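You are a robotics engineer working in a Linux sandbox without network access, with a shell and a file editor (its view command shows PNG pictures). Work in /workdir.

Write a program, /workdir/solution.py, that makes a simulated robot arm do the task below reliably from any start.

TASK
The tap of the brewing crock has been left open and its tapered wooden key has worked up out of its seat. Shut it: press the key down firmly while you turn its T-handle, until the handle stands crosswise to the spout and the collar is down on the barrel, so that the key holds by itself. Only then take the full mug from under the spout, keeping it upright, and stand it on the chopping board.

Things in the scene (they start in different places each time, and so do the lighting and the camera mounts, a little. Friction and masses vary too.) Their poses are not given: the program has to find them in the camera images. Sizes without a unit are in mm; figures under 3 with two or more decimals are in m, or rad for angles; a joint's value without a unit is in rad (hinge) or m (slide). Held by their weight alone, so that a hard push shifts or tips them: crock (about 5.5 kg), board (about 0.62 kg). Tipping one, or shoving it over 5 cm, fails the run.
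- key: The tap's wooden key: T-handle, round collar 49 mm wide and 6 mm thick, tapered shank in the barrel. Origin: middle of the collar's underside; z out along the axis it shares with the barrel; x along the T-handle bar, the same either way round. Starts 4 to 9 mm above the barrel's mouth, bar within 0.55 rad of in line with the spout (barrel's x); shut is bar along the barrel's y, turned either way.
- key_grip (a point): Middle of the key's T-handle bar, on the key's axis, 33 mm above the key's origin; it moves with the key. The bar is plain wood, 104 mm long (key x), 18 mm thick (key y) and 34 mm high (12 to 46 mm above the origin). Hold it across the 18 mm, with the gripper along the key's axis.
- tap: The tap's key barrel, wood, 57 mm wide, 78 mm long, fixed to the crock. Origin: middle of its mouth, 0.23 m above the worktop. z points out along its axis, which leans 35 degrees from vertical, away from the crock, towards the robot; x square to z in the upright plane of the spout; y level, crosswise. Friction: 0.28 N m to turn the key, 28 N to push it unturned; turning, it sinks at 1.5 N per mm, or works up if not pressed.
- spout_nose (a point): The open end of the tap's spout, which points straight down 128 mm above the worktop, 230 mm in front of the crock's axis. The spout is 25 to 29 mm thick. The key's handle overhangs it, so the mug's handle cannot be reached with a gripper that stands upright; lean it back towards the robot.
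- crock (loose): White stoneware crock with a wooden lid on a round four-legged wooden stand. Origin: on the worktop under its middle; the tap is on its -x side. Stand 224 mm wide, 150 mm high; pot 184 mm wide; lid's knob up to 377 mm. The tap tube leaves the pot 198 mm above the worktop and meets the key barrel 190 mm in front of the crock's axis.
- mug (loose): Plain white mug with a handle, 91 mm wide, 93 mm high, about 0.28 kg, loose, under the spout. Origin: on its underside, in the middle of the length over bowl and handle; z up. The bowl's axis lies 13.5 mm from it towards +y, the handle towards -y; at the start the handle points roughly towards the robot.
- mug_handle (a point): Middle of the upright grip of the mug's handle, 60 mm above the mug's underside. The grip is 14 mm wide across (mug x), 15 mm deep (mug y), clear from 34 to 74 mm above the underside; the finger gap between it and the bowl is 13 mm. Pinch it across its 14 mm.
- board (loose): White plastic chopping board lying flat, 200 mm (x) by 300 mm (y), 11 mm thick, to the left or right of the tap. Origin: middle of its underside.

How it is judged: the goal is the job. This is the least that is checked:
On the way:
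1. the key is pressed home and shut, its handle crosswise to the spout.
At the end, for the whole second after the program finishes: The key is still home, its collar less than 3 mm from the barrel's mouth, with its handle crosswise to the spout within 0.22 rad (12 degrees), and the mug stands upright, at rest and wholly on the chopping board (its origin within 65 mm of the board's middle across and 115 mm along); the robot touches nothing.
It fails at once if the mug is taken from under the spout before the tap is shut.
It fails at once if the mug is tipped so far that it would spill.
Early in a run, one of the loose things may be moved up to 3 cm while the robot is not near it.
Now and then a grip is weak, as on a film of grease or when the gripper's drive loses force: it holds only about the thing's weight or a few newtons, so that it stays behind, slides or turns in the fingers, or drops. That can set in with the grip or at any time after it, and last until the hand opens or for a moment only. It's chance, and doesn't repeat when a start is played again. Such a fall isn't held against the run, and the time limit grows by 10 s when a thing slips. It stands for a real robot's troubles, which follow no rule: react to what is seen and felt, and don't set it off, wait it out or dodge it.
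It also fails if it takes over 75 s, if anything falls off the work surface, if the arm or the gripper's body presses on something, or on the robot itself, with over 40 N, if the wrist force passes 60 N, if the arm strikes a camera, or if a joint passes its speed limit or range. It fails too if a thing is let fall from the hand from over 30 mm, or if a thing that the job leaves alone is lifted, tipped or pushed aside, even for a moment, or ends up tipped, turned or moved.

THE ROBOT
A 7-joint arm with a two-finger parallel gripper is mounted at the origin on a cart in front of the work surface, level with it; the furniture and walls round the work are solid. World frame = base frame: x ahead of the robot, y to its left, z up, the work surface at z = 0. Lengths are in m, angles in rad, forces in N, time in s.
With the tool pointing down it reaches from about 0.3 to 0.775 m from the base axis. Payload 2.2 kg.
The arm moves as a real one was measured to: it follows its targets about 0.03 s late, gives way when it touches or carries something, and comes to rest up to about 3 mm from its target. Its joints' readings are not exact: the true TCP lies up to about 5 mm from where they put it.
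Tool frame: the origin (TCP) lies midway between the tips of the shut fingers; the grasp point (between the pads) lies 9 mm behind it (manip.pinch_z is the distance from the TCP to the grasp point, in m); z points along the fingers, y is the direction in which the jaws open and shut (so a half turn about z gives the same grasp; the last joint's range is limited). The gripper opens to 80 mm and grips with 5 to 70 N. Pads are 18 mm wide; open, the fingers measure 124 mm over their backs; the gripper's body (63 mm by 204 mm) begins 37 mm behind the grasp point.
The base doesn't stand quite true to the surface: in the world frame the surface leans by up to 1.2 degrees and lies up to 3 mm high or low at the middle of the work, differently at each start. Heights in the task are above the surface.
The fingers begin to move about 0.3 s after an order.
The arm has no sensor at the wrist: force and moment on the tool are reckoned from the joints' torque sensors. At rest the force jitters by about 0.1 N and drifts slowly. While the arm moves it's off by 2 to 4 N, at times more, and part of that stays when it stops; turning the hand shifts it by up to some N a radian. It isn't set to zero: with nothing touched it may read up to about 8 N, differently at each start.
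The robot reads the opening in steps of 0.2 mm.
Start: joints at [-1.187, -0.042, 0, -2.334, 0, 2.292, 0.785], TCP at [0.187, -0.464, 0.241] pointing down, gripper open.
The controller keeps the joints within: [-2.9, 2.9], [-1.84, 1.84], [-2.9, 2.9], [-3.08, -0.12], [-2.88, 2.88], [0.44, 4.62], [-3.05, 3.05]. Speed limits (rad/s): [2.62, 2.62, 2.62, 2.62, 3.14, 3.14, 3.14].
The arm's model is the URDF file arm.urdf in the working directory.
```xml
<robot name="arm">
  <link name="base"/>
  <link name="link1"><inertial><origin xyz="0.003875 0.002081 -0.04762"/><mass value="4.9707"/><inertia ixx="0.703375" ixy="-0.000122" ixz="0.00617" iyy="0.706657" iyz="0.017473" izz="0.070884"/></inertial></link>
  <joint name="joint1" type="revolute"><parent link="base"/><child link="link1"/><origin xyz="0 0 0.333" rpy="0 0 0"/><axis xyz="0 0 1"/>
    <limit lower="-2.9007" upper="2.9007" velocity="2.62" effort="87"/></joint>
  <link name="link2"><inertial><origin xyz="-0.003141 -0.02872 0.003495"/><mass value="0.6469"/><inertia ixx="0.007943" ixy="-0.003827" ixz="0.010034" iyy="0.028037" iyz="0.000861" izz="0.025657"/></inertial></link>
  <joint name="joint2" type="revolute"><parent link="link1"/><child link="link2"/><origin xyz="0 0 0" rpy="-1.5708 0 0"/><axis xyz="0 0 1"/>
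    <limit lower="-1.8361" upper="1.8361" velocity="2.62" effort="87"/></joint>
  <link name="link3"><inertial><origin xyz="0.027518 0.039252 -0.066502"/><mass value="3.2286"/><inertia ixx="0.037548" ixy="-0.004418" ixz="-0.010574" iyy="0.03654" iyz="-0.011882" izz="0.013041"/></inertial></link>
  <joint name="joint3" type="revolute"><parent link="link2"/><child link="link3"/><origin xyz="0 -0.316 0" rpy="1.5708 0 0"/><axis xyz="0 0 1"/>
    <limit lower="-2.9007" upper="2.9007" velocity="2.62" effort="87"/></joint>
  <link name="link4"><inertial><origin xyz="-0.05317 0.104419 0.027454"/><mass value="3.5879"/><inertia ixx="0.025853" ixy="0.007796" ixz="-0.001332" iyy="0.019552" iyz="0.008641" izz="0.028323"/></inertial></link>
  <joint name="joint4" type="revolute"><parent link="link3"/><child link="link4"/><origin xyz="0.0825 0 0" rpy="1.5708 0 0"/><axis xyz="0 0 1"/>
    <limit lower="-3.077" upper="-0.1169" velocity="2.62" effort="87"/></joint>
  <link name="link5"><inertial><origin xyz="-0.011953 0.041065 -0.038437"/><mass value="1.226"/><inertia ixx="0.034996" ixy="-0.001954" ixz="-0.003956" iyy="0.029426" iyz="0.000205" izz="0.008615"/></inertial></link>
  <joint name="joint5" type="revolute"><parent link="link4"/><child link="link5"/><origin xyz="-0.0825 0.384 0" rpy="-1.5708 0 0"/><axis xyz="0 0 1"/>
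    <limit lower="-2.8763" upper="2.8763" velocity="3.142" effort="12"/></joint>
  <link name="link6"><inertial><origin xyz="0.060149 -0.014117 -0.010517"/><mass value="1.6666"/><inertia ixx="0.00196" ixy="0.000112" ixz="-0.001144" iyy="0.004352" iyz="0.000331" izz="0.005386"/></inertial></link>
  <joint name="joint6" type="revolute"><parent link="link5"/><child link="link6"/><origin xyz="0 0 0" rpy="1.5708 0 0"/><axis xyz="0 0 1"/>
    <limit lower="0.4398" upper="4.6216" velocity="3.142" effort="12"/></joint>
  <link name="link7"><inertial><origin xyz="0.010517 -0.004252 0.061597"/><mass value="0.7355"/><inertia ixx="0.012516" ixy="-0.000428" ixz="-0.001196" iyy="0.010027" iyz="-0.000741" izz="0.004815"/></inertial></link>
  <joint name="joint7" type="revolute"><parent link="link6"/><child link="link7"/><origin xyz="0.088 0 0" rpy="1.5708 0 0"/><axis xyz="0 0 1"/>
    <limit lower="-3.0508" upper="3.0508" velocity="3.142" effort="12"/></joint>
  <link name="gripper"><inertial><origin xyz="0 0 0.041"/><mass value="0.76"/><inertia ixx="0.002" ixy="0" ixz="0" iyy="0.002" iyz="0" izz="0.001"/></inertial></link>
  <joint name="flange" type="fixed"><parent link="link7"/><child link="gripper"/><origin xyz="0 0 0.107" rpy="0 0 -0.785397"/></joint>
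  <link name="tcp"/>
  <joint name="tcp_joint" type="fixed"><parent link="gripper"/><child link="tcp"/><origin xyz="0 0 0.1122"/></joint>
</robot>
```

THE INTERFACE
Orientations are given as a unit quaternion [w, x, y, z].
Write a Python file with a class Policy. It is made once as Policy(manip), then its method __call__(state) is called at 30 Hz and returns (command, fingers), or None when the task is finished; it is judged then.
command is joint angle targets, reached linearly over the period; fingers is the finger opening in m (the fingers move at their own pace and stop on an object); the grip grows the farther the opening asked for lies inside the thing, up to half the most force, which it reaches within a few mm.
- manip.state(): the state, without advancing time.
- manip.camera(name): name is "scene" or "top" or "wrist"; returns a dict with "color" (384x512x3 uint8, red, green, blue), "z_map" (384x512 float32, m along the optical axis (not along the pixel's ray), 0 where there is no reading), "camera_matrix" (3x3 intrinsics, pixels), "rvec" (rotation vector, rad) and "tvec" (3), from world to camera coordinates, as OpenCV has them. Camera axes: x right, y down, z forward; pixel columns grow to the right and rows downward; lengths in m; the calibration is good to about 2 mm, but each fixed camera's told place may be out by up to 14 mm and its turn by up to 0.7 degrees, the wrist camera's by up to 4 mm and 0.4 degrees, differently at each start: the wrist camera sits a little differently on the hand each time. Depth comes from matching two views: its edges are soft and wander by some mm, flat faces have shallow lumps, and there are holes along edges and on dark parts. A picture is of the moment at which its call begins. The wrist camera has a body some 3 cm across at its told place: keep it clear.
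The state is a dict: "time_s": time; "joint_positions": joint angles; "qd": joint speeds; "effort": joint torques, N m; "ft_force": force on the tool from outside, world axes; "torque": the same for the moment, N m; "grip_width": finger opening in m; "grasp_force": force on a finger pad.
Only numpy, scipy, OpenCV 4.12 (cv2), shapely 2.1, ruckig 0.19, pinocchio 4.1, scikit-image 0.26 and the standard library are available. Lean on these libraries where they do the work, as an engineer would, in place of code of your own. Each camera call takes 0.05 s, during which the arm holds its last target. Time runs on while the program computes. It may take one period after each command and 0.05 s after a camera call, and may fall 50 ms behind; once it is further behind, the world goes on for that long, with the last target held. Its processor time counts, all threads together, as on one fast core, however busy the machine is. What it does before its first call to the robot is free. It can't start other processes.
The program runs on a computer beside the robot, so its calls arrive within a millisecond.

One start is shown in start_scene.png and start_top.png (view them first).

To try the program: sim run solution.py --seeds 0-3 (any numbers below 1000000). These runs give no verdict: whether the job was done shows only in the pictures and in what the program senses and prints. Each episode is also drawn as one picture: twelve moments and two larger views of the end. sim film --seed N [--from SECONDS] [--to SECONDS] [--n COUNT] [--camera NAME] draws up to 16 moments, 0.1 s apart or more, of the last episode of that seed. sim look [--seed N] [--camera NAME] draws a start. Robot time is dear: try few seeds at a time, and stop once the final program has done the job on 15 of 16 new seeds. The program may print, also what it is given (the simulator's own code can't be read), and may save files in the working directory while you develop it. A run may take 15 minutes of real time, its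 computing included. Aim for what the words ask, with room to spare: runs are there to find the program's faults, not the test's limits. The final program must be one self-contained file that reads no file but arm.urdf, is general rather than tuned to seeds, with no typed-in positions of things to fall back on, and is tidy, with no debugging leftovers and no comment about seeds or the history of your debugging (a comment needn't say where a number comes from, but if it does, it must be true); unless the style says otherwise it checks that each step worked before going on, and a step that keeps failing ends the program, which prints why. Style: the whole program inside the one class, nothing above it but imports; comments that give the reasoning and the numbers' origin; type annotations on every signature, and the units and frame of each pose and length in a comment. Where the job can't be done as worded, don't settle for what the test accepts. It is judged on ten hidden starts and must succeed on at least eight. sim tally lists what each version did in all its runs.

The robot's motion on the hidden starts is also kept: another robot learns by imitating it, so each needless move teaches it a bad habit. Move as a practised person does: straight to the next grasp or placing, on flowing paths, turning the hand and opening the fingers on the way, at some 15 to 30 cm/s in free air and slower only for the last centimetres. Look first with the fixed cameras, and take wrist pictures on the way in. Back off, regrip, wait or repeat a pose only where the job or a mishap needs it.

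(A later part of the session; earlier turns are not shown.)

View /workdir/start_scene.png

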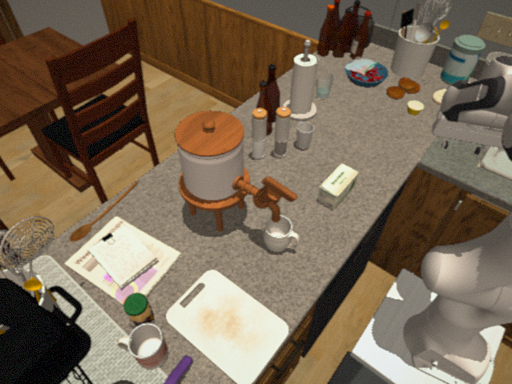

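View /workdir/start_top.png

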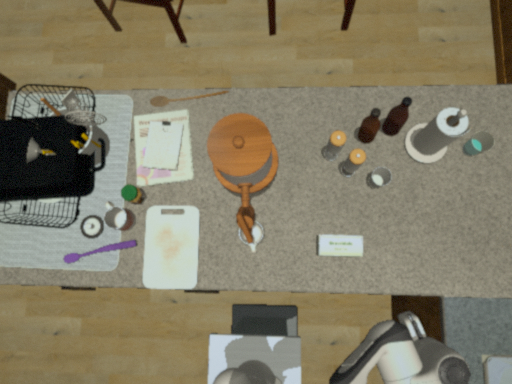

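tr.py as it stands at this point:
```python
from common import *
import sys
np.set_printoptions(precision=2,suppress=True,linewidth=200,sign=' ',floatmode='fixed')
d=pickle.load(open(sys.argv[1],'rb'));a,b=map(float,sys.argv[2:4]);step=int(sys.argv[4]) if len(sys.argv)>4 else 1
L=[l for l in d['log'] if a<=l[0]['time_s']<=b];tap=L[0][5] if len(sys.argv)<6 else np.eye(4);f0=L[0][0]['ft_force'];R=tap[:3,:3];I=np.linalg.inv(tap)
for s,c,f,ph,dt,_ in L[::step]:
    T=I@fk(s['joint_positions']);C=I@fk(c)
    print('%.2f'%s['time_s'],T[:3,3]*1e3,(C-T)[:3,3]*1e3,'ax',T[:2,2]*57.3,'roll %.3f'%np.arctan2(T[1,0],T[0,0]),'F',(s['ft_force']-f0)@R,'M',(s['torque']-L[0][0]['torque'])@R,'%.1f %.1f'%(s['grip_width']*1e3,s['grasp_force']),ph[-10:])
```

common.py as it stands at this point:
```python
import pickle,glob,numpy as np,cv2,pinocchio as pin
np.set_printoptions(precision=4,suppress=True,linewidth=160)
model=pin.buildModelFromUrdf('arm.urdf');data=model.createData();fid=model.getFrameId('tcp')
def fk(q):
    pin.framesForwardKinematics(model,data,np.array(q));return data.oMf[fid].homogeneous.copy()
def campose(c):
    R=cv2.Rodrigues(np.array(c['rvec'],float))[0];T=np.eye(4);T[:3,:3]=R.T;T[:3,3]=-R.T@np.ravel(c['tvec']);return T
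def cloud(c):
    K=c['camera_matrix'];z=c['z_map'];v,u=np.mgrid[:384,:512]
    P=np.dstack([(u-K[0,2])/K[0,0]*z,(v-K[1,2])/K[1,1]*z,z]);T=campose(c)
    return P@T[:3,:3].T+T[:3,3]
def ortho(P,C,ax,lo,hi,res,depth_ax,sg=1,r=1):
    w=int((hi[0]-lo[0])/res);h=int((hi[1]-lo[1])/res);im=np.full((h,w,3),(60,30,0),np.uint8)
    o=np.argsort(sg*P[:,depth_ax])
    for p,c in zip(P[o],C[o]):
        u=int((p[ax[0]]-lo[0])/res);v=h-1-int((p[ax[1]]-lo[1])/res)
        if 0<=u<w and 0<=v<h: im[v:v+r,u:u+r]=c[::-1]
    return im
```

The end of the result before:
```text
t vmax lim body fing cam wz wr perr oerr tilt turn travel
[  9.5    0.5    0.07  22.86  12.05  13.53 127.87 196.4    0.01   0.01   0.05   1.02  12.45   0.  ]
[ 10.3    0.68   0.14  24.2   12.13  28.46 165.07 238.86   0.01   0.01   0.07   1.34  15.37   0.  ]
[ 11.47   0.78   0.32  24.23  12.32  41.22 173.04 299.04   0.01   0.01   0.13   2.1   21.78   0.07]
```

```bash
cd /workdir; sim run dev.py --seeds 2-7 | grep -v "> _\(let\|pinch\|back\|fetch_mug/_pinch\)"
```

```text
seed 2: ran (21.34 s, 0.07 s of it while the program computed)
  peaks (forces smoothed over 0.04 s; joint_speed as a share of its limit): {'wrist_N': 31.4, 'joint_speed': 0.71}
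  printed:
    data/r_4887976632.pkl
    0.00 > _shut_tap/_reach_key/_travel
    2.74  key True [ 3.249  0.049 10.117] ang 0.160 crock [ 0.735 -0.02 ] -0.179 mugyaw -0.18 tube 211.3
    3.02  key True [ 3.35   0.003 10.076] ang 0.162 crock [ 0.735 -0.019] -0.179 mugyaw -0.18 tube 211.0
    3.98 > _shut_tap/_pinch
    4.21 > _shut_tap/_press_and_turn
    The grip on the key gave way.
    5.31 > _shut_tap/_let_go
    5.67 > _shut_tap/_back_off/_travel
    6.61  key True [1.69  0.022 3.6  ] ang 1.140 crock [ 0.753 -0.021] -0.186 mugyaw -0.61 tube 210.6
    The tap is not shut yet: taking the key again.
    6.61 > _shut_tap/_reach_key/_travel
    7.86 > _shut_tap/_pinch
    8.09 > _shut_tap/_press_and_turn
    8.89 > _shut_tap/_let_go
    9.26 > _shut_tap/_leave_key_for_mug/_travel
    10.09  key True [ 1.421 -0.01   3.61 ] ang 1.545 crock [ 0.767 -0.022] -0.183 mugyaw -0.62 tube 211.0
    11.01  mug True [507.477  24.472   1.248] yaw -0.619 tilt 0.000 grip [0. 0. 0.] [0. 0. 1.] onboard [ 0.316 -0.004]
    11.32  mug True [507.461  24.407   0.871] yaw -0.620 tilt 0.000 grip [0. 0. 0.] [0. 0. 1.] onboard [ 0.316 -0.004]
    12.28 > _serve_mug/_fetch_mug/_pinch
    12.53  mug True [507.433  23.89    0.676] yaw -0.621 tilt 0.000 grip [0. 0. 0.] [0. 0. 1.] onboard [0.304 0.009]
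    12.53 > _serve_mug/_fetch_mug/_travel
    The mug slipped: standing it down.
    12.91 > _serve_mug/_fetch_mug/_stand_down/_travel
    13.49 > _serve_mug/_let_go
    13.86 > _serve_mug/_back_off/_travel
    14.69  mug True [507.193  24.032   1.064] yaw -0.610 tilt 0.000 grip [-57.051   0.116  60.492] [ 0.639 -0.003 -0.769] onboard [0.304 0.01 ]
    The mug is not on the board yet: taking it again.
    14.69 > _serve_mug/_reach_mug/_travel
    15.84 > _serve_mug/_fetch_mug/_pinch
    16.12  mug True [507.329  23.652   0.579] yaw -0.606 tilt 0.000 grip [-57.051   0.116  60.492] [ 0.639 -0.003 -0.769] onboard [0.304 0.01 ]
    16.12 > _serve_mug/_fetch_mug/_travel
    18.79 > _serve_mug/_let_go
    19.16 > _serve_mug/_back_off/_travel
    19.99  mug True [ 497.106 -287.218   11.33 ] yaw -0.545 tilt 0.000 grip [-58.705   0.295  54.44 ] [ 0.648 -0.003 -0.762] onboard [-0.006 -0.013]
    The tap is shut and the mug stands on the board.
    19.99 > 
seed 3: ran (20.36 s, 0.07 s of it while the program computed)
  peaks (forces smoothed over 0.04 s; joint_speed as a share of its limit): {'wrist_N': 34.74, 'joint_speed': 0.85}
  printed:
    data/r_4887970454.pkl
    0.00 > _shut_tap/_reach_key/_travel
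    2.48  key True [ 2.12  -0.038  8.809] ang 0.131 crock [ 0.723 -0.022] 0.045 mugyaw 0.05 tube 210.3
    2.76  key True [2.893 0.002 8.911] ang 0.130 crock [ 0.723 -0.022] 0.044 mugyaw 0.04 tube 210.1
    3.71 > _shut_tap/_pinch
    3.91 > _shut_tap/_press_and_turn
    The grip on the key gave way.
    4.81 > _shut_tap/_let_go
    5.17 > _shut_tap/_back_off/_travel
    6.11  key True [1.876 0.019 2.373] ang 0.865 crock [ 0.738 -0.022] 0.038 mugyaw -0.30 tube 210.0
    The tap is not shut yet: taking the key again.
    6.11 > _shut_tap/_reach_key/_travel
    7.36 > _shut_tap/_pinch
    7.59 > _shut_tap/_press_and_turn
    The grip on the key gave way.
    8.26 > _shut_tap/_let_go
    8.62 > _shut_tap/_back_off/_travel
    9.56  key True [0.919 0.012 2.378] ang 1.317 crock [ 0.753 -0.022] 0.033 mugyaw 0.03 tube 209.9
    The tap is not shut yet: taking the key again.
    9.56 > _shut_tap/_reach_key/_travel
    10.81 > _shut_tap/_pinch
    11.04 > _shut_tap/_press_and_turn
    11.71 > _shut_tap/_let_go
    12.07 > _shut_tap/_leave_key_for_mug/_travel
    12.91  key True [ 1.176 -0.023  2.359] ang 1.545 crock [ 0.767 -0.02 ] 0.040 mugyaw -0.30 tube 210.1
    13.79  mug True [486.039 -36.445   0.14 ] yaw -0.289 tilt 0.000 grip [0. 0. 0.] [0. 0. 1.] onboard [ 0.274 -0.026]
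    14.07  mug True [486.206 -36.012   0.384] yaw -0.292 tilt 0.000 grip [0. 0. 0.] [0. 0. 1.] onboard [ 0.274 -0.026]
    14.99 > _serve_mug/_fetch_mug/_pinch
    15.24  mug True [486.416 -36.273  -0.278] yaw -0.297 tilt 0.000 grip [0. 0. 0.] [0. 0. 1.] onboard [ 0.284 -0.006]
    15.24 > _serve_mug/_fetch_mug/_travel
    17.81 > _serve_mug/_let_go
    18.18 > _serve_mug/_back_off/_travel
    19.01  mug True [ 492.364 -326.463   10.603] yaw -0.503 tilt 0.000 grip [-58.477   0.228  54.136] [ 0.652  0.    -0.758] onboard [-0.007 -0.012]
    The tap is shut and the mug stands on the board.
    19.01 > 
seed 4: ran (14.23 s, 0.07 s of it while the program computed)
  peaks (forces smoothed over 0.04 s; joint_speed as a share of its limit): {'wrist_N': 31.68, 'joint_speed': 0.6}
  printed:
    data/r_4887973867.pkl
    0.00 > _shut_tap/_reach_key/_travel
    2.83  key True [ 2.096 -0.019 10.419] ang 0.381 crock [0.776 0.004] -0.178 mugyaw -0.18 tube 211.4
    3.15  key True [ 2.384  0.005 10.475] ang 0.386 crock [0.776 0.004] -0.180 mugyaw -0.18 tube 211.3
    4.07 > _shut_tap/_pinch
    4.30 > _shut_tap/_press_and_turn
    5.73 > _shut_tap/_let_go
    6.10 > _shut_tap/_leave_key_for_mug/_travel
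    6.97  key True [1.585 0.028 3.896] ang 1.567 crock [0.779 0.004] -0.188 mugyaw -0.48 tube 211.0
    7.82  mug True [548.567  42.987   2.026] yaw -0.497 tilt 0.000 grip [0. 0. 0.] [0. 0. 1.] onboard [-0.262 -0.088]
    8.10  mug True [548.613  43.35    1.016] yaw -0.498 tilt 0.000 grip [0. 0. 0.] [0. 0. 1.] onboard [-0.262 -0.089]
    9.05 > _serve_mug/_fetch_mug/_pinch
    9.30  mug True [548.926  42.838   1.183] yaw -0.497 tilt 0.000 grip [0. 0. 0.] [0. 0. 1.] onboard [-0.252 -0.087]
    9.30 > _serve_mug/_fetch_mug/_travel
    11.68 > _serve_mug/_let_go
    12.05 > _serve_mug/_back_off/_travel
    12.88  mug True [492.106 302.477  11.596] yaw 0.245 tilt 0.000 grip [-58.789   0.055  53.917] [ 0.65   0.004 -0.76 ] onboard [ 0.003 -0.012]
    The tap is shut and the mug stands on the board.
    12.88 > 
seed 5: ran (18.1 s, 0.07 s of it while the program computed)
  peaks (forces smoothed over 0.04 s; joint_speed as a share of its limit): {'wrist_N': 29.05, 'joint_speed': 0.68}
  printed:
    data/r_4887970451.pkl
    0.00 > _shut_tap/_reach_key/_travel
    2.73  key True [2.006 0.    7.841] ang -0.009 crock [0.766 0.033] -0.087 mugyaw -0.09 tube 210.3
    3.05  key True [2.746 0.005 7.911] ang -0.013 crock [0.767 0.033] -0.089 mugyaw -0.09 tube 209.9
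    3.97 > _shut_tap/_pinch
    4.20 > _shut_tap/_press_and_turn
    The grip on the key gave way.
    5.40 > _shut_tap/_let_go
    5.77 > _shut_tap/_back_off/_travel
    6.70  key True [1.472 0.035 1.385] ang 1.090 crock [0.78  0.032] -0.100 mugyaw -0.55 tube 209.5
    The tap is not shut yet: taking the key again.
    6.70 > _shut_tap/_reach_key/_travel
    7.95 > _shut_tap/_pinch
    8.18 > _shut_tap/_press_and_turn
    9.05 > _shut_tap/_let_go
    9.42 > _shut_tap/_leave_key_for_mug/_travel
    10.25  key True [ 1.004 -0.002  1.449] ang 1.556 crock [0.791 0.034] -0.099 mugyaw -0.55 tube 209.3
    11.17  mug True [527.704  51.945   0.461] yaw -0.539 tilt 0.000 grip [0. 0. 0.] [0. 0. 1.] onboard [ 0.348 -0.037]
    11.48  mug True [527.674  52.041  -0.942] yaw -0.539 tilt 0.000 grip [0. 0. 0.] [0. 0. 1.] onboard [ 0.348 -0.037]
    12.43 > _serve_mug/_fetch_mug/_pinch
    12.68  mug True [527.705  51.088  -0.818] yaw -0.542 tilt 0.000 grip [0. 0. 0.] [0. 0. 1.] onboard [ 0.335 -0.063]
    12.68 > _serve_mug/_fetch_mug/_travel
    15.55 > _serve_mug/_let_go
    15.92 > _serve_mug/_back_off/_travel
    16.75  mug True [ 441.907 -282.617   10.309] yaw -0.558 tilt 0.000 grip [-58.908   0.118  53.246] [ 0.65   0.003 -0.76 ] onboard [-0.006 -0.013]
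    The tap is shut and the mug stands on the board.
    16.75 > 
seed 6: ran (15.12 s, 0.07 s of it while the program computed)
  peaks (forces smoothed over 0.04 s; joint_speed as a share of its limit): {'wrist_N': 31.61, 'joint_speed': 0.56}
  printed:
    data/r_4902393357.pkl
    0.00 > _shut_tap/_reach_key/_travel
    2.53  key True [2.077 0.045 8.04 ] ang -0.271 crock [ 0.749 -0.011] -0.040 mugyaw -0.04 tube 209.8
    2.85  key True [ 2.377 -0.003  8.062] ang -0.274 crock [ 0.75 -0.01] -0.039 mugyaw -0.04 tube 210.0
    3.80 > _shut_tap/_pinch
    4.00 > _shut_tap/_press_and_turn
    The grip on the key gave way.
    5.47 > _shut_tap/_let_go
    5.83 > _shut_tap/_back_off/_travel
    6.77  key True [-1.379 -0.015  1.588] ang -1.566 crock [ 0.764 -0.011] -0.029 mugyaw -0.22 tube 209.5
    6.77 > _shut_tap/_leave_key_for_mug/_travel
    8.42  mug True [527.158   0.662  -0.572] yaw -0.212 tilt 0.000 grip [0. 0. 0.] [0. 0. 1.] onboard [ 0.286 -0.113]
    8.70  mug True [527.662   1.124  -0.14 ] yaw -0.217 tilt 0.000 grip [0. 0. 0.] [0. 0. 1.] onboard [ 0.286 -0.113]
    9.65 > _serve_mug/_fetch_mug/_pinch
    9.90  mug True [528.109   1.001  -0.335] yaw -0.209 tilt 0.000 grip [0. 0. 0.] [0. 0. 1.] onboard [ 0.294 -0.084]
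    9.90 > _serve_mug/_fetch_mug/_travel
    12.57 > _serve_mug/_let_go
    12.93 > _serve_mug/_back_off/_travel
    13.77  mug True [ 486.963 -305.512   10.468] yaw -0.453 tilt 0.000 grip [-58.884   0.37   53.665] [ 0.652 -0.007 -0.758] onboard [-0.007 -0.011]
    The tap is shut and the mug stands on the board.
    13.77 > 
seed 7: ran (17.7 s, 0.07 s of it while the program computed)
  peaks (forces smoothed over 0.04 s; joint_speed as a share of its limit): {'wrist_N': 34.91, 'joint_speed': 0.54}
  printed:
    data/r_4903952915.pkl
    0.00 > _shut_tap/_reach_key/_travel
    2.83  key True [1.903 0.018 9.21 ] ang 0.258 crock [0.755 0.04 ] -0.115 mugyaw -0.11 tube 210.1
    3.12  key True [2.515 0.002 9.035] ang 0.258 crock [0.755 0.041] -0.115 mugyaw -0.12 tube 210.2
    4.07 > _shut_tap/_pinch
    4.30 > _shut_tap/_press_and_turn
    5.83 > _shut_tap/_let_go
    6.20 > _shut_tap/_leave_key_for_mug/_travel
    7.07  key True [1.696 0.03  2.431] ang 1.566 crock [0.758 0.041] -0.124 mugyaw 0.22 tube 210.3
    7.88  mug True [523.257  80.178   0.872] yaw 0.203 tilt 0.000 grip [0. 0. 0.] [0. 0. 1.] onboard [-0.215 -0.053]
    8.17  mug True [523.767  80.847   0.152] yaw 0.211 tilt 0.000 grip [0. 0. 0.] [0. 0. 1.] onboard [-0.214 -0.054]
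    9.12 > _serve_mug/_fetch_mug/_pinch
    9.37  mug True [524.464  81.247  -0.085] yaw 0.219 tilt 0.000 grip [0. 0. 0.] [0. 0. 1.] onboard [-0.203 -0.084]
    9.37 > _serve_mug/_fetch_mug/_travel
    The mug slipped: standing it down.
    9.75 > _serve_mug/_fetch_mug/_stand_down/_travel
    10.33 > _serve_mug/_let_go
    10.70 > _serve_mug/_back_off/_travel
    11.53  mug True [523.751  80.917   0.082] yaw 0.235 tilt 0.000 grip [-58.308   0.208  59.798] [ 0.646 -0.002 -0.763] onboard [-0.204 -0.083]
    The mug is not on the board yet: taking it again.
    11.53 > _serve_mug/_reach_mug/_travel
    12.68 > _serve_mug/_fetch_mug/_pinch
    12.97  mug True [524.43   81.144  -0.053] yaw 0.239 tilt 0.000 grip [-58.308   0.208  59.798] [ 0.646 -0.002 -0.763] onboard [-0.203 -0.084]
    12.97 > _serve_mug/_fetch_mug/_travel
    15.15 > _serve_mug/_let_go
    15.52 > _serve_mug/_back_off/_travel
    16.35  mug True [466.391 295.114  10.79 ] yaw 0.471 tilt 0.000 grip [-59.034   0.339  53.303] [ 0.654 -0.    -0.757] onboard [ 0.006 -0.011]
    The tap is shut and the mug stands on the board.
    16.35 > 
seed 2 drawn, picture: /workdir/pics/film_20_2.png
seed 3 drawn, picture: /workdir/pics/film_20_3.png
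seed 4 drawn, picture: /workdir/pics/film_20_4.png
seed 5 drawn, picture: /workdir/pics/film_20_5.png
seed 6 drawn, picture: /workdir/pics/film_20_6.png
seed 7 drawn, picture: /workdir/pics/film_20_7.png
6 run
```

```bash
cd /workdir; python tr.py data/r_4887970454.pkl 3.85 4.9 2;echo; python tr.py data/r_4887973867.pkl 4.2 6.1 3; echo;python tr.py data/r_4902393357.pkl 3.95 5.5 3; echo; python tr.py data/r_4887976632.pkl 12.2 13.6 2 w; echo; python tr.py data/r_4903952915.pkl 9.1 10.4 2 w
```

```text
3.88 [ 2.38 -0.21 33.09] [ 1.22  0.28  0.18] ax [-0.11 -0.11] roll 0.129 F [ 0.00  0.00  0.00] M [ 0.00  0.00  0.00] 18.5 3.6 tap/_pinch
3.94 [ 2.32 -0.05 33.09] [ 1.20  0.23 -1.38] ax [-0.10 -0.08] roll 0.129 F [ 0.55 -2.05 -0.78] M [-0.65 -0.12  0.04] 17.7 35.0 s_and_turn
4.01 [  2.29   0.07  32.96] [ 1.17  0.30 -4.56] ax [-0.08 -0.05] roll 0.129 F [-0.54 -3.32  5.41] M [-1.07  0.22  0.07] 17.7 35.0 s_and_turn
4.08 [  2.37   0.14  32.64] [ 1.05  0.40 -7.71] ax [ 0.06 -0.02] roll 0.129 F [-5.08 -3.46 21.36] M [-1.25  1.22  0.10] 17.7 35.0 s_and_turn
4.14 [  2.66   0.16  31.99] [ 0.73  0.49 -9.42] ax [ 0.31 -0.04] roll 0.138 F [-2.99 -4.49 24.38] M [-1.49  0.77 -0.07] 17.7 34.9 s_and_turn
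4.21 [  3.89   0.18  30.57] [-0.51  0.57 -9.62] ax [ 0.57 -0.17] roll 0.171 F [-0.81 -4.22 26.97] M [-1.55  0.33 -0.04] 17.7 34.9 s_and_turn
4.28 [  5.45   0.43  28.78] [-1.81  0.38 -9.53] ax [ 0.63 -0.27] roll 0.227 F [ 0.51 -4.92 26.49] M [-1.62  0.09 -0.05] 17.7 34.9 s_and_turn
4.34 [  6.76   0.59  27.08] [-2.45  0.31 -9.52] ax [ 0.56 -0.33] roll 0.303 F [-0.44 -5.44 28.04] M [-1.60  0.02 -0.08] 17.7 35.0 s_and_turn
4.41 [  7.71   0.68  25.62] [-2.62  0.30 -9.62] ax [ 0.50 -0.37] roll 0.384 F [-0.53 -5.44 28.81] M [-1.57  0.01 -0.08] 17.7 35.0 s_and_turn
4.47 [  8.42   0.75  24.31] [-2.54  0.31 -9.70] ax [ 0.43 -0.38] roll 0.464 F [ 0.06 -5.07 30.00] M [-1.55 -0.04 -0.07] 17.7 35.0 s_and_turn
4.54 [  9.08   0.83  23.04] [-2.46  0.32 -9.72] ax [ 0.32 -0.39] roll 0.544 F [-0.59 -5.76 29.56] M [-1.58  0.02 -0.09] 17.7 35.0 s_and_turn
4.61 [  9.79   0.88  21.76] [-2.43  0.35 -9.70] ax [ 0.21 -0.40] roll 0.624 F [ 0.47 -4.96 28.97] M [-1.50 -0.05 -0.08] 17.7 35.0 s_and_turn
4.67 [ 10.55   0.93  20.45] [-2.44  0.40 -9.66] ax [ 0.13 -0.42] roll 0.704 F [-1.08 -4.45 28.41] M [-1.49  0.06 -0.04] 17.7 35.0 s_and_turn
4.74 [ 11.29   0.99  19.11] [-2.43  0.44 -9.61] ax [ 0.06 -0.46] roll 0.784 F [-0.87 -4.33 29.14] M [-1.45  0.05 -0.08] 17.7 35.0 s_and_turn
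4.81 [ 12.38   0.99  18.14] [-3.02  0.47 -8.93] ax [ 0.06 -0.48] roll 0.862 F [ 0.68 -4.12 27.74] M [-1.44 -0.22 -0.20] 17.7 35.0 ap/_let_go
4.88 [ 13.44   0.61  17.50] [-3.36  0.75 -6.22] ax [ 0.09 -0.51] roll 0.886 F [ 1.10 -2.97 25.28] M [-1.14 -0.28 -0.13] 17.7 35.0 ap/_let_go

4.20 [ 1.86 -0.03 34.46] [ 1.24  0.14  0.50] ax [-0.13  0.01] roll 0.386 F [ 0.00  0.00  0.00] M [ 0.00  0.00  0.00] 25.1 0.0 tap/_pinch
4.30 [  2.14   0.15  34.61] [ 1.06 -0.07 -0.17] ax [-0.07  0.02] roll 0.386 F [-0.81  0.25 -0.18] M [ 0.06  0.13  0.01] 17.7 35.0 s_and_turn
4.40 [  2.07   0.13  34.41] [ 1.12 -0.15 -4.73] ax [-0.05 -0.00] roll 0.386 F [-1.58 -0.77  7.39] M [-0.17  0.40  0.01] 17.7 35.0 s_and_turn
4.50 [  2.05   0.16  34.00] [ 1.05 -0.27 -9.37] ax [ 0.12  0.01] roll 0.390 F [-5.62 -2.72 24.27] M [-0.69  1.31  0.04] 17.7 35.0 s_and_turn
4.60 [  1.98   0.19  33.55] [  1.02  -0.31 -10.35] ax [ 0.31 -0.02] roll 0.427 F [-6.80 -2.99 29.86] M [-0.83  1.56 -0.10] 17.7 35.0 s_and_turn
4.70 [  1.96   0.29  32.65] [  0.95  -0.41 -10.36] ax [ 0.28 -0.05] roll 0.519 F [-6.58 -3.53 29.41] M [-0.88  1.56 -0.13] 17.7 35.0 s_and_turn
4.80 [  1.94   0.37  31.44] [  0.91  -0.49 -10.27] ax [ 0.20 -0.06] roll 0.640 F [-5.45 -4.31 29.42] M [-0.99  1.34 -0.01] 17.7 35.0 s_and_turn
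4.90 [  1.89   0.47  30.26] [  0.89  -0.59 -10.26] ax [ 0.13 -0.04] roll 0.760 F [-4.80 -2.22 28.22] M [-0.63  1.21 -0.02] 17.7 35.0 s_and_turn
5.00 [  1.83   0.53  29.07] [  0.88  -0.64 -10.25] ax [ 0.07 -0.01] roll 0.880 F [-5.77 -1.40 28.40] M [-0.52  1.34 -0.09] 17.7 35.0 s_and_turn
5.10 [  1.77   0.59  27.88] [  0.88  -0.69 -10.24] ax [ 0.02  0.02] roll 0.999 F [-5.94 -0.50 28.49] M [-0.40  1.34 -0.10] 17.7 35.0 s_and_turn
5.20 [  1.95   0.76  27.05] [  0.65  -0.84 -10.40] ax [ 0.03  0.06] roll 1.118 F [-3.61 -0.32 26.62] M [-0.31  0.89 -0.18] 17.7 35.0 s_and_turn
5.30 [  2.75   1.11  26.32] [ -0.16  -1.15 -10.41] ax [ 0.09  0.10] roll 1.238 F [-2.75 -0.29 30.13] M [-0.37  0.73 -0.12] 17.7 35.0 s_and_turn
5.40 [  3.39   1.30  25.76] [ -0.72  -1.15 -10.48] ax [ 0.12  0.10] roll 1.358 F [-3.30  1.86 30.13] M [-0.01  0.78 -0.12] 17.7 35.0 s_and_turn
5.50 [  3.67   1.39  25.48] [ -0.86  -1.03 -10.57] ax [ 0.12  0.10] roll 1.460 F [-2.69  1.42 30.63] M [-0.04  0.69 -0.08] 17.7 35.0 s_and_turn
5.60 [  3.86   1.43  25.30] [ -0.92  -0.91 -10.61] ax [ 0.12  0.09] roll 1.530 F [-4.26  2.22 30.18] M [ 0.07  0.95 -0.13] 17.7 35.0 s_and_turn
5.70 [  4.07   1.49  25.11] [ -0.99  -0.82 -10.61] ax [ 0.12  0.09] roll 1.567 F [-4.03  2.11 30.14] M [ 0.11  0.92 -0.10] 17.7 35.0 s_and_turn
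5.80 [  4.30   1.49  25.03] [-0.91 -0.60 -7.78] ax [ 0.12  0.10] roll 1.569 F [-4.39  2.80 28.11] M [ 0.26  0.98 -0.11] 17.7 35.0 ap/_let_go
5.90 [  4.41   1.60  25.32] [-0.51 -0.30 -2.98] ax [ 0.15  0.12] roll 1.569 F [-3.51  3.26 18.80] M [ 0.35  0.82 -0.10] 17.7 35.0 ap/_let_go
6.00 [  4.43   1.63  25.66] [-0.27 -0.13 -0.59] ax [ 0.18  0.13] roll 1.569 F [-1.17  4.51  6.58] M [ 0.61  0.31 -0.05] 17.7 35.0 ap/_let_go
6.10 [  4.17   1.52  25.48] [-0.01 -0.02 -0.39] ax [ 0.15  0.12] roll 1.569 F [ 0.41  3.93 -0.59] M [ 0.59 -0.04  0.16] 21.2 0.0 ug/_travel

3.97 [  1.99   0.17  32.11] [ 1.09  0.03  0.42] ax [-0.06  0.07] roll -0.274 F [ 0.00  0.00  0.00] M [ 0.00  0.00  0.00] 18.5 3.4 tap/_pinch
4.07 [  2.08   0.55  32.12] [ 0.94 -0.44 -3.04] ax [-0.04  0.07] roll -0.274 F [-0.61 -4.96  0.46] M [-1.57  0.29  0.04] 17.7 35.0 s_and_turn
4.17 [  2.16   0.43  31.70] [ 0.72 -0.43 -8.38] ax [ 0.06  0.03] roll -0.273 F [-6.78 -3.86 21.59] M [-1.23  1.70  0.16] 17.7 35.0 s_and_turn
4.27 [  2.36   0.20  30.92] [  0.43  -0.25 -10.07] ax [ 0.27  0.00] roll -0.297 F [-5.05 -3.27 26.34] M [-1.19  1.45  0.13] 17.7 35.0 s_and_turn
4.37 [ 3.56 -0.41 29.15] [ -0.84   0.32 -10.03] ax [ 0.45  0.03] roll -0.372 F [-3.33 -3.23 26.73] M [-1.09  0.99  0.16] 17.7 35.0 s_and_turn
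4.47 [ 4.39 -0.81 27.33] [ -1.46   0.54 -10.04] ax [ 0.37  0.06] roll -0.489 F [-3.52 -4.72 27.99] M [-1.31  1.11  0.32] 17.7 35.0 s_and_turn
4.57 [ 4.67 -1.00 25.93] [ -1.43   0.53 -10.16] ax [ 0.28  0.07] roll -0.609 F [-1.55 -3.85 29.26] M [-1.24  0.95  0.40] 17.7 35.0 s_and_turn
4.67 [ 4.76 -1.14 24.62] [ -1.29   0.51 -10.19] ax [ 0.18  0.08] roll -0.729 F [-1.99 -3.95 29.73] M [-1.19  1.08  0.41] 17.7 35.0 s_and_turn
4.77 [ 4.92 -1.27 23.28] [ -1.27   0.49 -10.18] ax [ 0.09  0.09] roll -0.849 F [-2.73 -4.45 30.14] M [-1.20  1.36  0.54] 17.7 35.0 s_and_turn
4.87 [ 5.22 -1.40 22.04] [ -1.36   0.46 -10.23] ax [ 0.07  0.10] roll -0.968 F [-2.25 -2.55 30.25] M [-0.82  0.95  0.40] 17.7 35.0 s_and_turn
4.97 [ 6.07 -1.42 21.24] [ -1.78   0.31 -10.36] ax [ 0.18  0.11] roll -1.087 F [-0.43 -3.72 30.40] M [-0.95  0.69  0.66] 17.7 35.0 s_and_turn
5.07 [ 6.94 -1.46 20.49] [ -2.01   0.19 -10.39] ax [ 0.19  0.13] roll -1.207 F [ 0.11 -3.30 30.82] M [-0.81  0.60  0.60] 17.7 35.0 s_and_turn
5.17 [ 7.77 -1.53 19.82] [ -2.09   0.13 -10.42] ax [ 0.20  0.13] roll -1.327 F [ 1.00 -3.94 29.61] M [-0.98  0.25  0.67] 17.7 35.0 s_and_turn
5.27 [ 8.54 -1.51 19.18] [ -2.11   0.01 -10.43] ax [ 0.21  0.13] roll -1.437 F [ 1.01 -4.17 30.69] M [-0.87  0.37  0.61] 17.7 35.0 s_and_turn
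5.37 [ 9.35 -1.51 18.55] [ -2.13  -0.07 -10.44] ax [ 0.20  0.13] roll -1.515 F [ 1.22 -3.90 32.15] M [-0.72  0.54  0.60] 17.7 35.0 s_and_turn
5.47 [10.17 -1.45 17.97] [-2.35 -0.14 -9.92] ax [ 0.14  0.12] roll -1.561 F [ 1.84 -3.97 31.77] M [-0.73  0.43  0.54] 17.7 35.0 ap/_let_go

12.21 [ 459.24   56.97   50.61] [ 0.81  0.19  0.23] ax [ 29.71 -20.45] roll -0.633 F [ 0.00  0.00  0.00] M [ 0.00  0.00  0.00] 40.6 0.0 ug/_travel
12.28 [ 459.44   56.88   50.37] [ 0.70  0.32  0.53] ax [ 29.72 -20.46] roll -0.633 F [-0.17  0.05  0.42] M [-0.00  0.02 -0.01] 34.7 0.0 mug/_pinch
12.39 [ 459.61   56.89   50.55] [ 0.67  0.40  0.44] ax [ 29.75 -20.47] roll -0.633 F [-0.12 -0.05  0.66] M [-0.01  0.02 -0.01] 23.4 0.0 mug/_pinch
12.46 [ 459.82   56.96   50.76] [ 0.55  0.40  0.27] ax [ 29.80 -20.47] roll -0.633 F [ 0.09 -0.05  0.56] M [-0.01  0.02 -0.00] 16.7 0.0 mug/_pinch
12.53 [ 459.96   57.01   50.87] [ 0.41  0.35  0.19] ax [ 29.84 -20.46] roll -0.633 F [-0.25 -0.08  0.25] M [ 0.07  0.03  0.00] 13.3 35.0 ug/_travel
12.64 [ 459.95   57.02   50.85] [ 0.41  0.29  0.82] ax [ 29.84 -20.46] roll -0.633 F [-0.58 -0.11  0.31] M [ 0.07  0.06 -0.00] 13.3 35.0 ug/_travel
12.71 [ 459.96   57.02   50.86] [ 0.33  0.03  3.00] ax [ 29.84 -20.46] roll -0.633 F [-0.14 -0.20 -0.24] M [ 0.08  0.10  0.00] 13.5 14.7 ug/_travel
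12.78 [ 460.24   57.00   51.42] [-0.10 -0.58  5.42] ax [ 29.88 -20.46] roll -0.634 F [-0.39  0.59 -1.15] M [ 0.12  0.15 -0.02] 13.5 7.6 ug/_travel
12.84 [ 460.72   56.66   53.85] [-0.71 -0.87  5.06] ax [ 29.96 -20.48] roll -0.635 F [-1.19  0.09 -0.39] M [ 0.10  0.12 -0.00] 13.5 7.3 ug/_travel
12.91 [ 461.12   55.79   57.58] [-1.14 -0.14  1.74] ax [ 30.05 -20.51] roll -0.635 F [-0.79 -0.38 -0.09] M [ 0.08 -0.00  0.04] 13.5 7.3 wn/_travel
13.03 [ 461.04   55.17   59.58] [-0.94  0.49 -0.28] ax [ 30.01 -20.39] roll -0.635 F [-0.52 -0.13  0.95] M [-0.03 -0.12  0.02] 13.5 7.3 wn/_travel
13.09 [ 460.96   55.17   59.50] [-0.49  0.51 -0.32] ax [ 30.00 -20.39] roll -0.635 F [-0.22 -0.00  0.44] M [-0.02 -0.14  0.05] 13.5 7.3 wn/_travel
13.16 [ 460.91   55.15   59.45] [ 0.05  0.56 -0.66] ax [ 29.99 -20.40] roll -0.634 F [-0.69  0.13  0.80] M [-0.01 -0.16  0.06] 13.5 7.3 wn/_travel
13.22 [ 460.83   55.17   59.17] [ 0.54  0.56 -0.98] ax [ 29.91 -20.38] roll -0.634 F [-1.31  0.10  0.97] M [-0.02 -0.08 -0.01] 13.5 7.3 wn/_travel
13.29 [ 460.92   55.25   58.72] [ 0.62  0.50 -1.02] ax [ 29.80 -20.36] roll -0.634 F [-1.24  0.25  1.21] M [-0.03 -0.02 -0.04] 13.5 7.3 wn/_travel
13.36 [ 461.23   55.38   58.27] [ 0.34  0.37 -0.82] ax [ 29.73 -20.36] roll -0.634 F [-1.24 -0.13  1.23] M [-0.02 -0.02 -0.03] 13.5 7.3 wn/_travel
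13.43 [ 461.37   55.47   57.82] [ 0.20  0.29 -0.40] ax [ 29.70 -20.37] roll -0.634 F [-1.42 -0.62  1.06] M [-0.01 -0.06 -0.02] 13.5 7.3 wn/_travel
13.49 [ 461.37   55.52   57.61] [ 0.20  0.23 -0.19] ax [ 29.68 -20.37] roll -0.634 F [-1.31 -0.47  1.10] M [-0.02 -0.09 -0.01] 13.5 7.3 ug/_let_go
13.56 [ 461.36   55.52   57.60] [ 0.16  0.18 -0.13] ax [ 29.68 -20.37] roll -0.634 F [-1.53 -0.51  1.06] M [-0.01 -0.05 -0.02] 13.5 7.3 ug/_let_go

9.12 [ 466.38   67.71   52.06] [ 0.31  0.24  0.39] ax [ 35.91   8.41] roll 0.198 F [ 0.00  0.00  0.00] M [ 0.00  0.00  0.00] 34.7 0.0 mug/_pinch
9.23 [ 466.46   67.68   52.18] [ 0.29  0.33  0.33] ax [ 35.94   8.40] roll 0.198 F [-0.01  0.01  0.06] M [ 0.00  0.00 -0.01] 23.4 0.0 mug/_pinch
9.30 [ 466.54   67.62   52.32] [ 0.25  0.48  0.22] ax [ 35.98   8.37] roll 0.199 F [-0.31 -0.27  0.15] M [-0.02  0.03 -0.01] 16.7 0.0 mug/_pinch
9.37 [ 466.58   67.78   52.41] [ 0.21  0.32  0.15] ax [ 36.01   8.34] roll 0.200 F [-1.09 -0.78  0.23] M [-0.01  0.15 -0.05] 13.3 35.0 ug/_travel
9.48 [ 466.57   67.80   52.41] [ 0.21  0.30  0.77] ax [ 36.02   8.31] roll 0.200 F [-1.10 -0.55  0.49] M [ 0.01  0.12 -0.03] 13.3 35.0 ug/_travel
9.55 [ 466.59   67.79   52.43] [ 0.14  0.40  2.95] ax [ 36.02   8.31] roll 0.200 F [-0.33 -0.24 -0.56] M [ 0.01  0.11 -0.01] 13.3 19.6 ug/_travel
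9.62 [ 467.00   67.74   53.33] [-0.41  0.83  5.09] ax [ 36.09   8.30] roll 0.200 F [-0.21  0.32 -1.35] M [ 0.03  0.18  0.04] 13.5 10.0 ug/_travel
9.68 [ 467.47   67.59   55.92] [-1.01  1.39  4.61] ax [ 36.17   8.27] roll 0.202 F [-0.24 -1.08 -0.41] M [ 0.01  0.10 -0.07] 13.5 9.6 ug/_travel
9.75 [ 467.45   67.88   59.22] [-1.03  1.19  1.73] ax [ 36.14   8.28] roll 0.203 F [-0.92 -1.05  0.30] M [-0.01  0.08 -0.06] 13.5 9.6 wn/_travel
9.87 [ 466.76   68.40   61.24] [-0.27  0.56 -0.31] ax [ 36.03   8.31] roll 0.203 F [-0.77 -1.54  0.78] M [-0.03  0.01 -0.15] 13.5 9.6 wn/_travel
9.93 [ 466.69   68.38   61.11] [ 0.02  0.22 -0.29] ax [ 36.01   8.31] roll 0.203 F [-0.13 -1.80  1.06] M [-0.01 -0.13 -0.17] 13.5 9.6 wn/_travel
10.00 [ 466.69   68.33   61.10] [ 0.32 -0.21 -0.65] ax [ 36.02   8.30] roll 0.201 F [-0.04 -0.87  0.88] M [ 0.07 -0.13 -0.10] 13.5 9.6 wn/_travel
10.07 [ 466.75   68.10   61.01] [ 0.51 -0.40 -1.14] ax [ 36.06   8.30] roll 0.200 F [-0.23 -1.00  1.87] M [ 0.08 -0.16 -0.10] 13.5 9.6 wn/_travel
10.13 [ 466.75   67.79   60.53] [ 0.61 -0.26 -1.18] ax [ 36.10   8.35] roll 0.198 F [-0.70 -0.34  1.39] M [ 0.10 -0.09 -0.01] 13.5 9.6 wn/_travel
10.20 [ 466.70   67.39   59.67] [ 0.68  0.10 -0.58] ax [ 36.10   8.42] roll 0.198 F [-1.14 -0.83  0.58] M [ 0.02  0.02 -0.00] 13.5 9.6 wn/_travel
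10.27 [ 466.74   67.15   59.04] [ 0.65  0.33  0.01] ax [ 36.10   8.46] roll 0.197 F [-0.97 -0.35  0.54] M [ 0.05  0.03  0.04] 13.5 9.6 wn/_travel
10.33 [ 466.77   67.15   58.91] [ 0.60  0.33  0.13] ax [ 36.10   8.47] roll 0.197 F [-1.13 -0.54  0.23] M [-0.02  0.10 -0.01] 13.5 9.6 ug/_let_go
10.40 [ 466.76   67.14   58.90] [ 0.46  0.25  0.11] ax [ 36.10   8.47] roll 0.197 F [-1.14 -0.85  0.47] M [-0.02  0.09 -0.01] 13.5 9.6 ug/_let_go
```

```bash
cd /workdir; cat > sp.py <<'E'
from common import *
import sys
np.set_printoptions(precision=2,suppress=True,linewidth=200,sign=' ',floatmode='fixed')
for f in sys.argv[1:]:
    L=pickle.load(open(f,'rb'))['log'];V=np.array([abs(l[0]['qd'])/model.velocityLimit for l in L]);i=V.max(1).argmax();print(f,L[i][0]['time_s'],L[i][3],V[i],'cpu',sorted([round(l[4],3) for l in L])[-4:])
    if len(sys.argv)==2:
        for l in L[i-24:i+36:2]:print('%.2f'%l[0]['time_s'],l[1],l[0]['qd'],fk(l[0]['joint_positions'])[:3,3]*100)
E
python sp.py data/r_4887970454.pkl; python sp.py data/r_48879* data/r_49*
python - <<'E'
from common import *
ims=[]
for f in ['data/r_4887973867.pkl','data/r_4903952915.pkl','data/r_4488871677.pkl']:
    P=[c for n,c,s in pickle.load(open(f,'rb'))['pics'] if n=='wrist']
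    ims.append(np.hstack([cv2.convertScaleAbs(P[i]['color'][...,::-1],alpha=1.6) for i in(2,3,4)]))
cv2.imwrite('a.png',np.vstack(ims))
E
```

View /workdir/a.png

```text
data/r_4887970454.pkl 12.9083 _shut_tap/_leave_key_for_mug/_travel [ 0.14  0.10  0.12  0.09  0.02  0.02  0.85] cpu [0.023, 0.025, 0.026, 0.134]
12.11 [ 0.58 -0.08 -0.60 -2.64  0.23  3.20 -1.08] [-0.00 -0.00  0.00 -0.04 -0.01 -0.00  0.00] [53.59 -2.98 24.62]
12.18 [ 0.56 -0.08 -0.59 -2.64  0.21  3.20 -1.06] [-0.07 -0.00  0.06 -0.01 -0.06  0.00  0.01] [53.52 -2.97 24.55]
12.24 [ 0.53 -0.10 -0.56 -2.65  0.18  3.19 -1.03] [-0.32 -0.05  0.28 -0.02 -0.29 -0.00  0.27] [53.53 -2.94 24.62]
12.31 [ 0.47 -0.12 -0.52 -2.66  0.13  3.18 -0.99] [-0.63 -0.19  0.51 -0.10 -0.62 -0.08  0.56] [53.48 -2.90 24.87]
12.38 [ 0.42 -0.15 -0.47 -2.67  0.07  3.16 -0.93] [-0.84 -0.38  0.64 -0.18 -0.81 -0.21  0.78] [53.18 -2.90 25.26]
12.44 [ 0.36 -0.18 -0.43 -2.69  0.02  3.14 -0.86] [-0.92 -0.55  0.67 -0.25 -0.83 -0.31  0.98] [52.65 -3.00 25.88]
12.51 [ 0.31 -0.22 -0.39 -2.70 -0.02  3.12 -0.78] [-0.88 -0.64  0.66 -0.28 -0.72 -0.39  1.21] [51.96 -3.16 26.67]
12.57 [ 0.26 -0.26 -0.35 -2.72 -0.05  3.09 -0.68] [-0.78 -0.64  0.62 -0.29 -0.55 -0.42  1.44] [51.15 -3.25 27.45]
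12.64 [ 0.22 -0.29 -0.31 -2.74 -0.07  3.07 -0.57] [-0.66 -0.55  0.57 -0.27 -0.38 -0.39  1.61] [50.31 -3.28 28.07]
12.71 [ 0.19 -0.32 -0.28 -2.75 -0.08  3.05 -0.46] [-0.56 -0.44  0.50 -0.24 -0.24 -0.31  1.71] [49.53 -3.27 28.47]
12.78 [ 0.16 -0.34 -0.26 -2.77 -0.09  3.04 -0.34] [-0.46 -0.33  0.43 -0.21 -0.14 -0.24  1.77] [48.85 -3.28 28.69]
12.84 [ 0.14 -0.36 -0.24 -2.78 -0.09  3.03 -0.22] [-0.38 -0.26  0.36 -0.19 -0.06 -0.16  1.78] [48.27 -3.29 28.78]
12.91 [ 0.11 -0.38 -0.21 -2.81 -0.09  3.03 -0.02] [-0.36 -0.25  0.32 -0.23  0.07 -0.08  2.67] [47.75 -3.34 28.81]
13.03 [ 0.09 -0.39 -0.20 -2.82 -0.09  3.04  0.09] [-0.20 -0.17  0.17 -0.22  0.16  0.04  2.30] [46.95 -3.32 28.74]
13.09 [ 0.08 -0.40 -0.19 -2.85 -0.07  3.06  0.19] [-0.20 -0.15  0.18 -0.28  0.04  0.18  1.54] [46.48 -3.39 28.58]
13.16 [ 0.07 -0.41 -0.17 -2.87 -0.03  3.08  0.28] [-0.17 -0.15  0.19 -0.36  0.34  0.30  1.43] [45.96 -3.41 28.32]
13.22 [ 0.07 -0.42 -0.16 -2.90  0.01  3.11  0.35] [-0.13 -0.12  0.20 -0.43  0.57  0.37  1.17] [45.32 -3.41 27.88]
13.29 [ 0.06 -0.41 -0.14 -2.93  0.06  3.15  0.41] [-0.10 -0.06  0.22 -0.46  0.72  0.46  0.99] [44.58 -3.38 27.24]
13.36 [ 0.06 -0.40 -0.12 -2.96  0.12  3.19  0.47] [-0.05  0.03  0.25 -0.48  0.79  0.55  0.86] [43.79 -3.33 26.38]
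13.43 [ 0.06 -0.37 -0.10 -2.98  0.17  3.24  0.52] [ 0.00  0.19  0.29 -0.45  0.83  0.66  0.74] [42.99 -3.21 25.36]
13.49 [ 0.07 -0.33 -0.08 -3.00  0.23  3.30  0.56] [ 0.02  0.47  0.34 -0.34  0.82  0.81  0.66] [42.30 -3.10 24.12]
13.56 [ 0.08 -0.27 -0.06 -3.01  0.28  3.37  0.60] [ 0.11  0.77  0.33 -0.19  0.79  0.97  0.59] [41.81 -2.98 22.69]
13.62 [ 0.10 -0.20 -0.04 -3.01  0.33  3.45  0.64] [ 0.20  1.03  0.32 -0.04  0.74  1.12  0.56] [41.58 -2.79 21.17]
13.69 [ 0.11 -0.12 -0.02 -3.01  0.36  3.53  0.68] [ 0.23  1.20  0.31  0.03  0.65  1.24  0.54] [41.51 -2.54 19.60]
13.76 [ 0.13 -0.00 -0.00 -3.00  0.40  3.66  0.73] [ 0.23  1.30  0.29  0.04  0.53  1.35  0.53] [41.39 -2.28 17.95]
13.88 [ 0.15  0.12  0.01 -2.99  0.42  3.78  0.78] [ 0.18  1.18  0.17  0.08  0.23  1.24  0.60] [40.89 -1.86 14.98]
13.94 [ 0.15  0.20  0.02 -2.97  0.43  3.85  0.82] [ 0.13  1.25  0.14  0.16  0.16  1.25  0.53] [40.70 -1.73 13.65]
14.01 [ 0.15  0.28  0.02 -2.95  0.42  3.92  0.85] [ 0.08  1.30  0.08  0.28  0.01  1.13  0.49] [40.60 -1.61 12.23]
14.07 [ 0.15  0.39  0.02 -2.92  0.40  4.00  0.89] [ 0.02  1.32  0.04  0.40 -0.06  1.06  0.47] [40.67 -1.53 10.79]
14.19 [ 0.14  0.44  0.02 -2.90  0.38  4.03  0.90] [-0.07  0.70 -0.02  0.30 -0.25  0.49  0.24] [41.09 -1.47  8.78]
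data/r_4887970451.pkl 10.25 _shut_tap/_leave_key_for_mug/_travel [ 0.07  0.11  0.17  0.12  0.68  0.04  0.31] cpu [0.025, 0.026, 0.027, 0.115]
data/r_4887970454.pkl 12.9083 _shut_tap/_leave_key_for_mug/_travel [ 0.14  0.10  0.12  0.09  0.02  0.02  0.85] cpu [0.023, 0.025, 0.026, 0.134]
data/r_4887973867.pkl 7.4833 _shut_tap/_leave_key_for_mug/_travel [ 0.19  0.25  0.04  0.03  0.60  0.37  0.09] cpu [0.021, 0.022, 0.029, 0.12]
data/r_4887976632.pkl 10.0917 _shut_tap/_leave_key_for_mug/_travel [ 0.02  0.10  0.10  0.10  0.71  0.02  0.29] cpu [0.025, 0.028, 0.03, 0.135]
data/r_4902393357.pkl 7.5833 _shut_tap/_leave_key_for_mug/_travel [ 0.01  0.06  0.00  0.06  0.00  0.00  0.56] cpu [0.021, 0.028, 0.029, 0.121]
data/r_4903952915.pkl 7.0667 _shut_tap/_leave_key_for_mug/_travel [ 0.05  0.09  0.12  0.10  0.54  0.02  0.44] cpu [0.025, 0.025, 0.029, 0.119]
```

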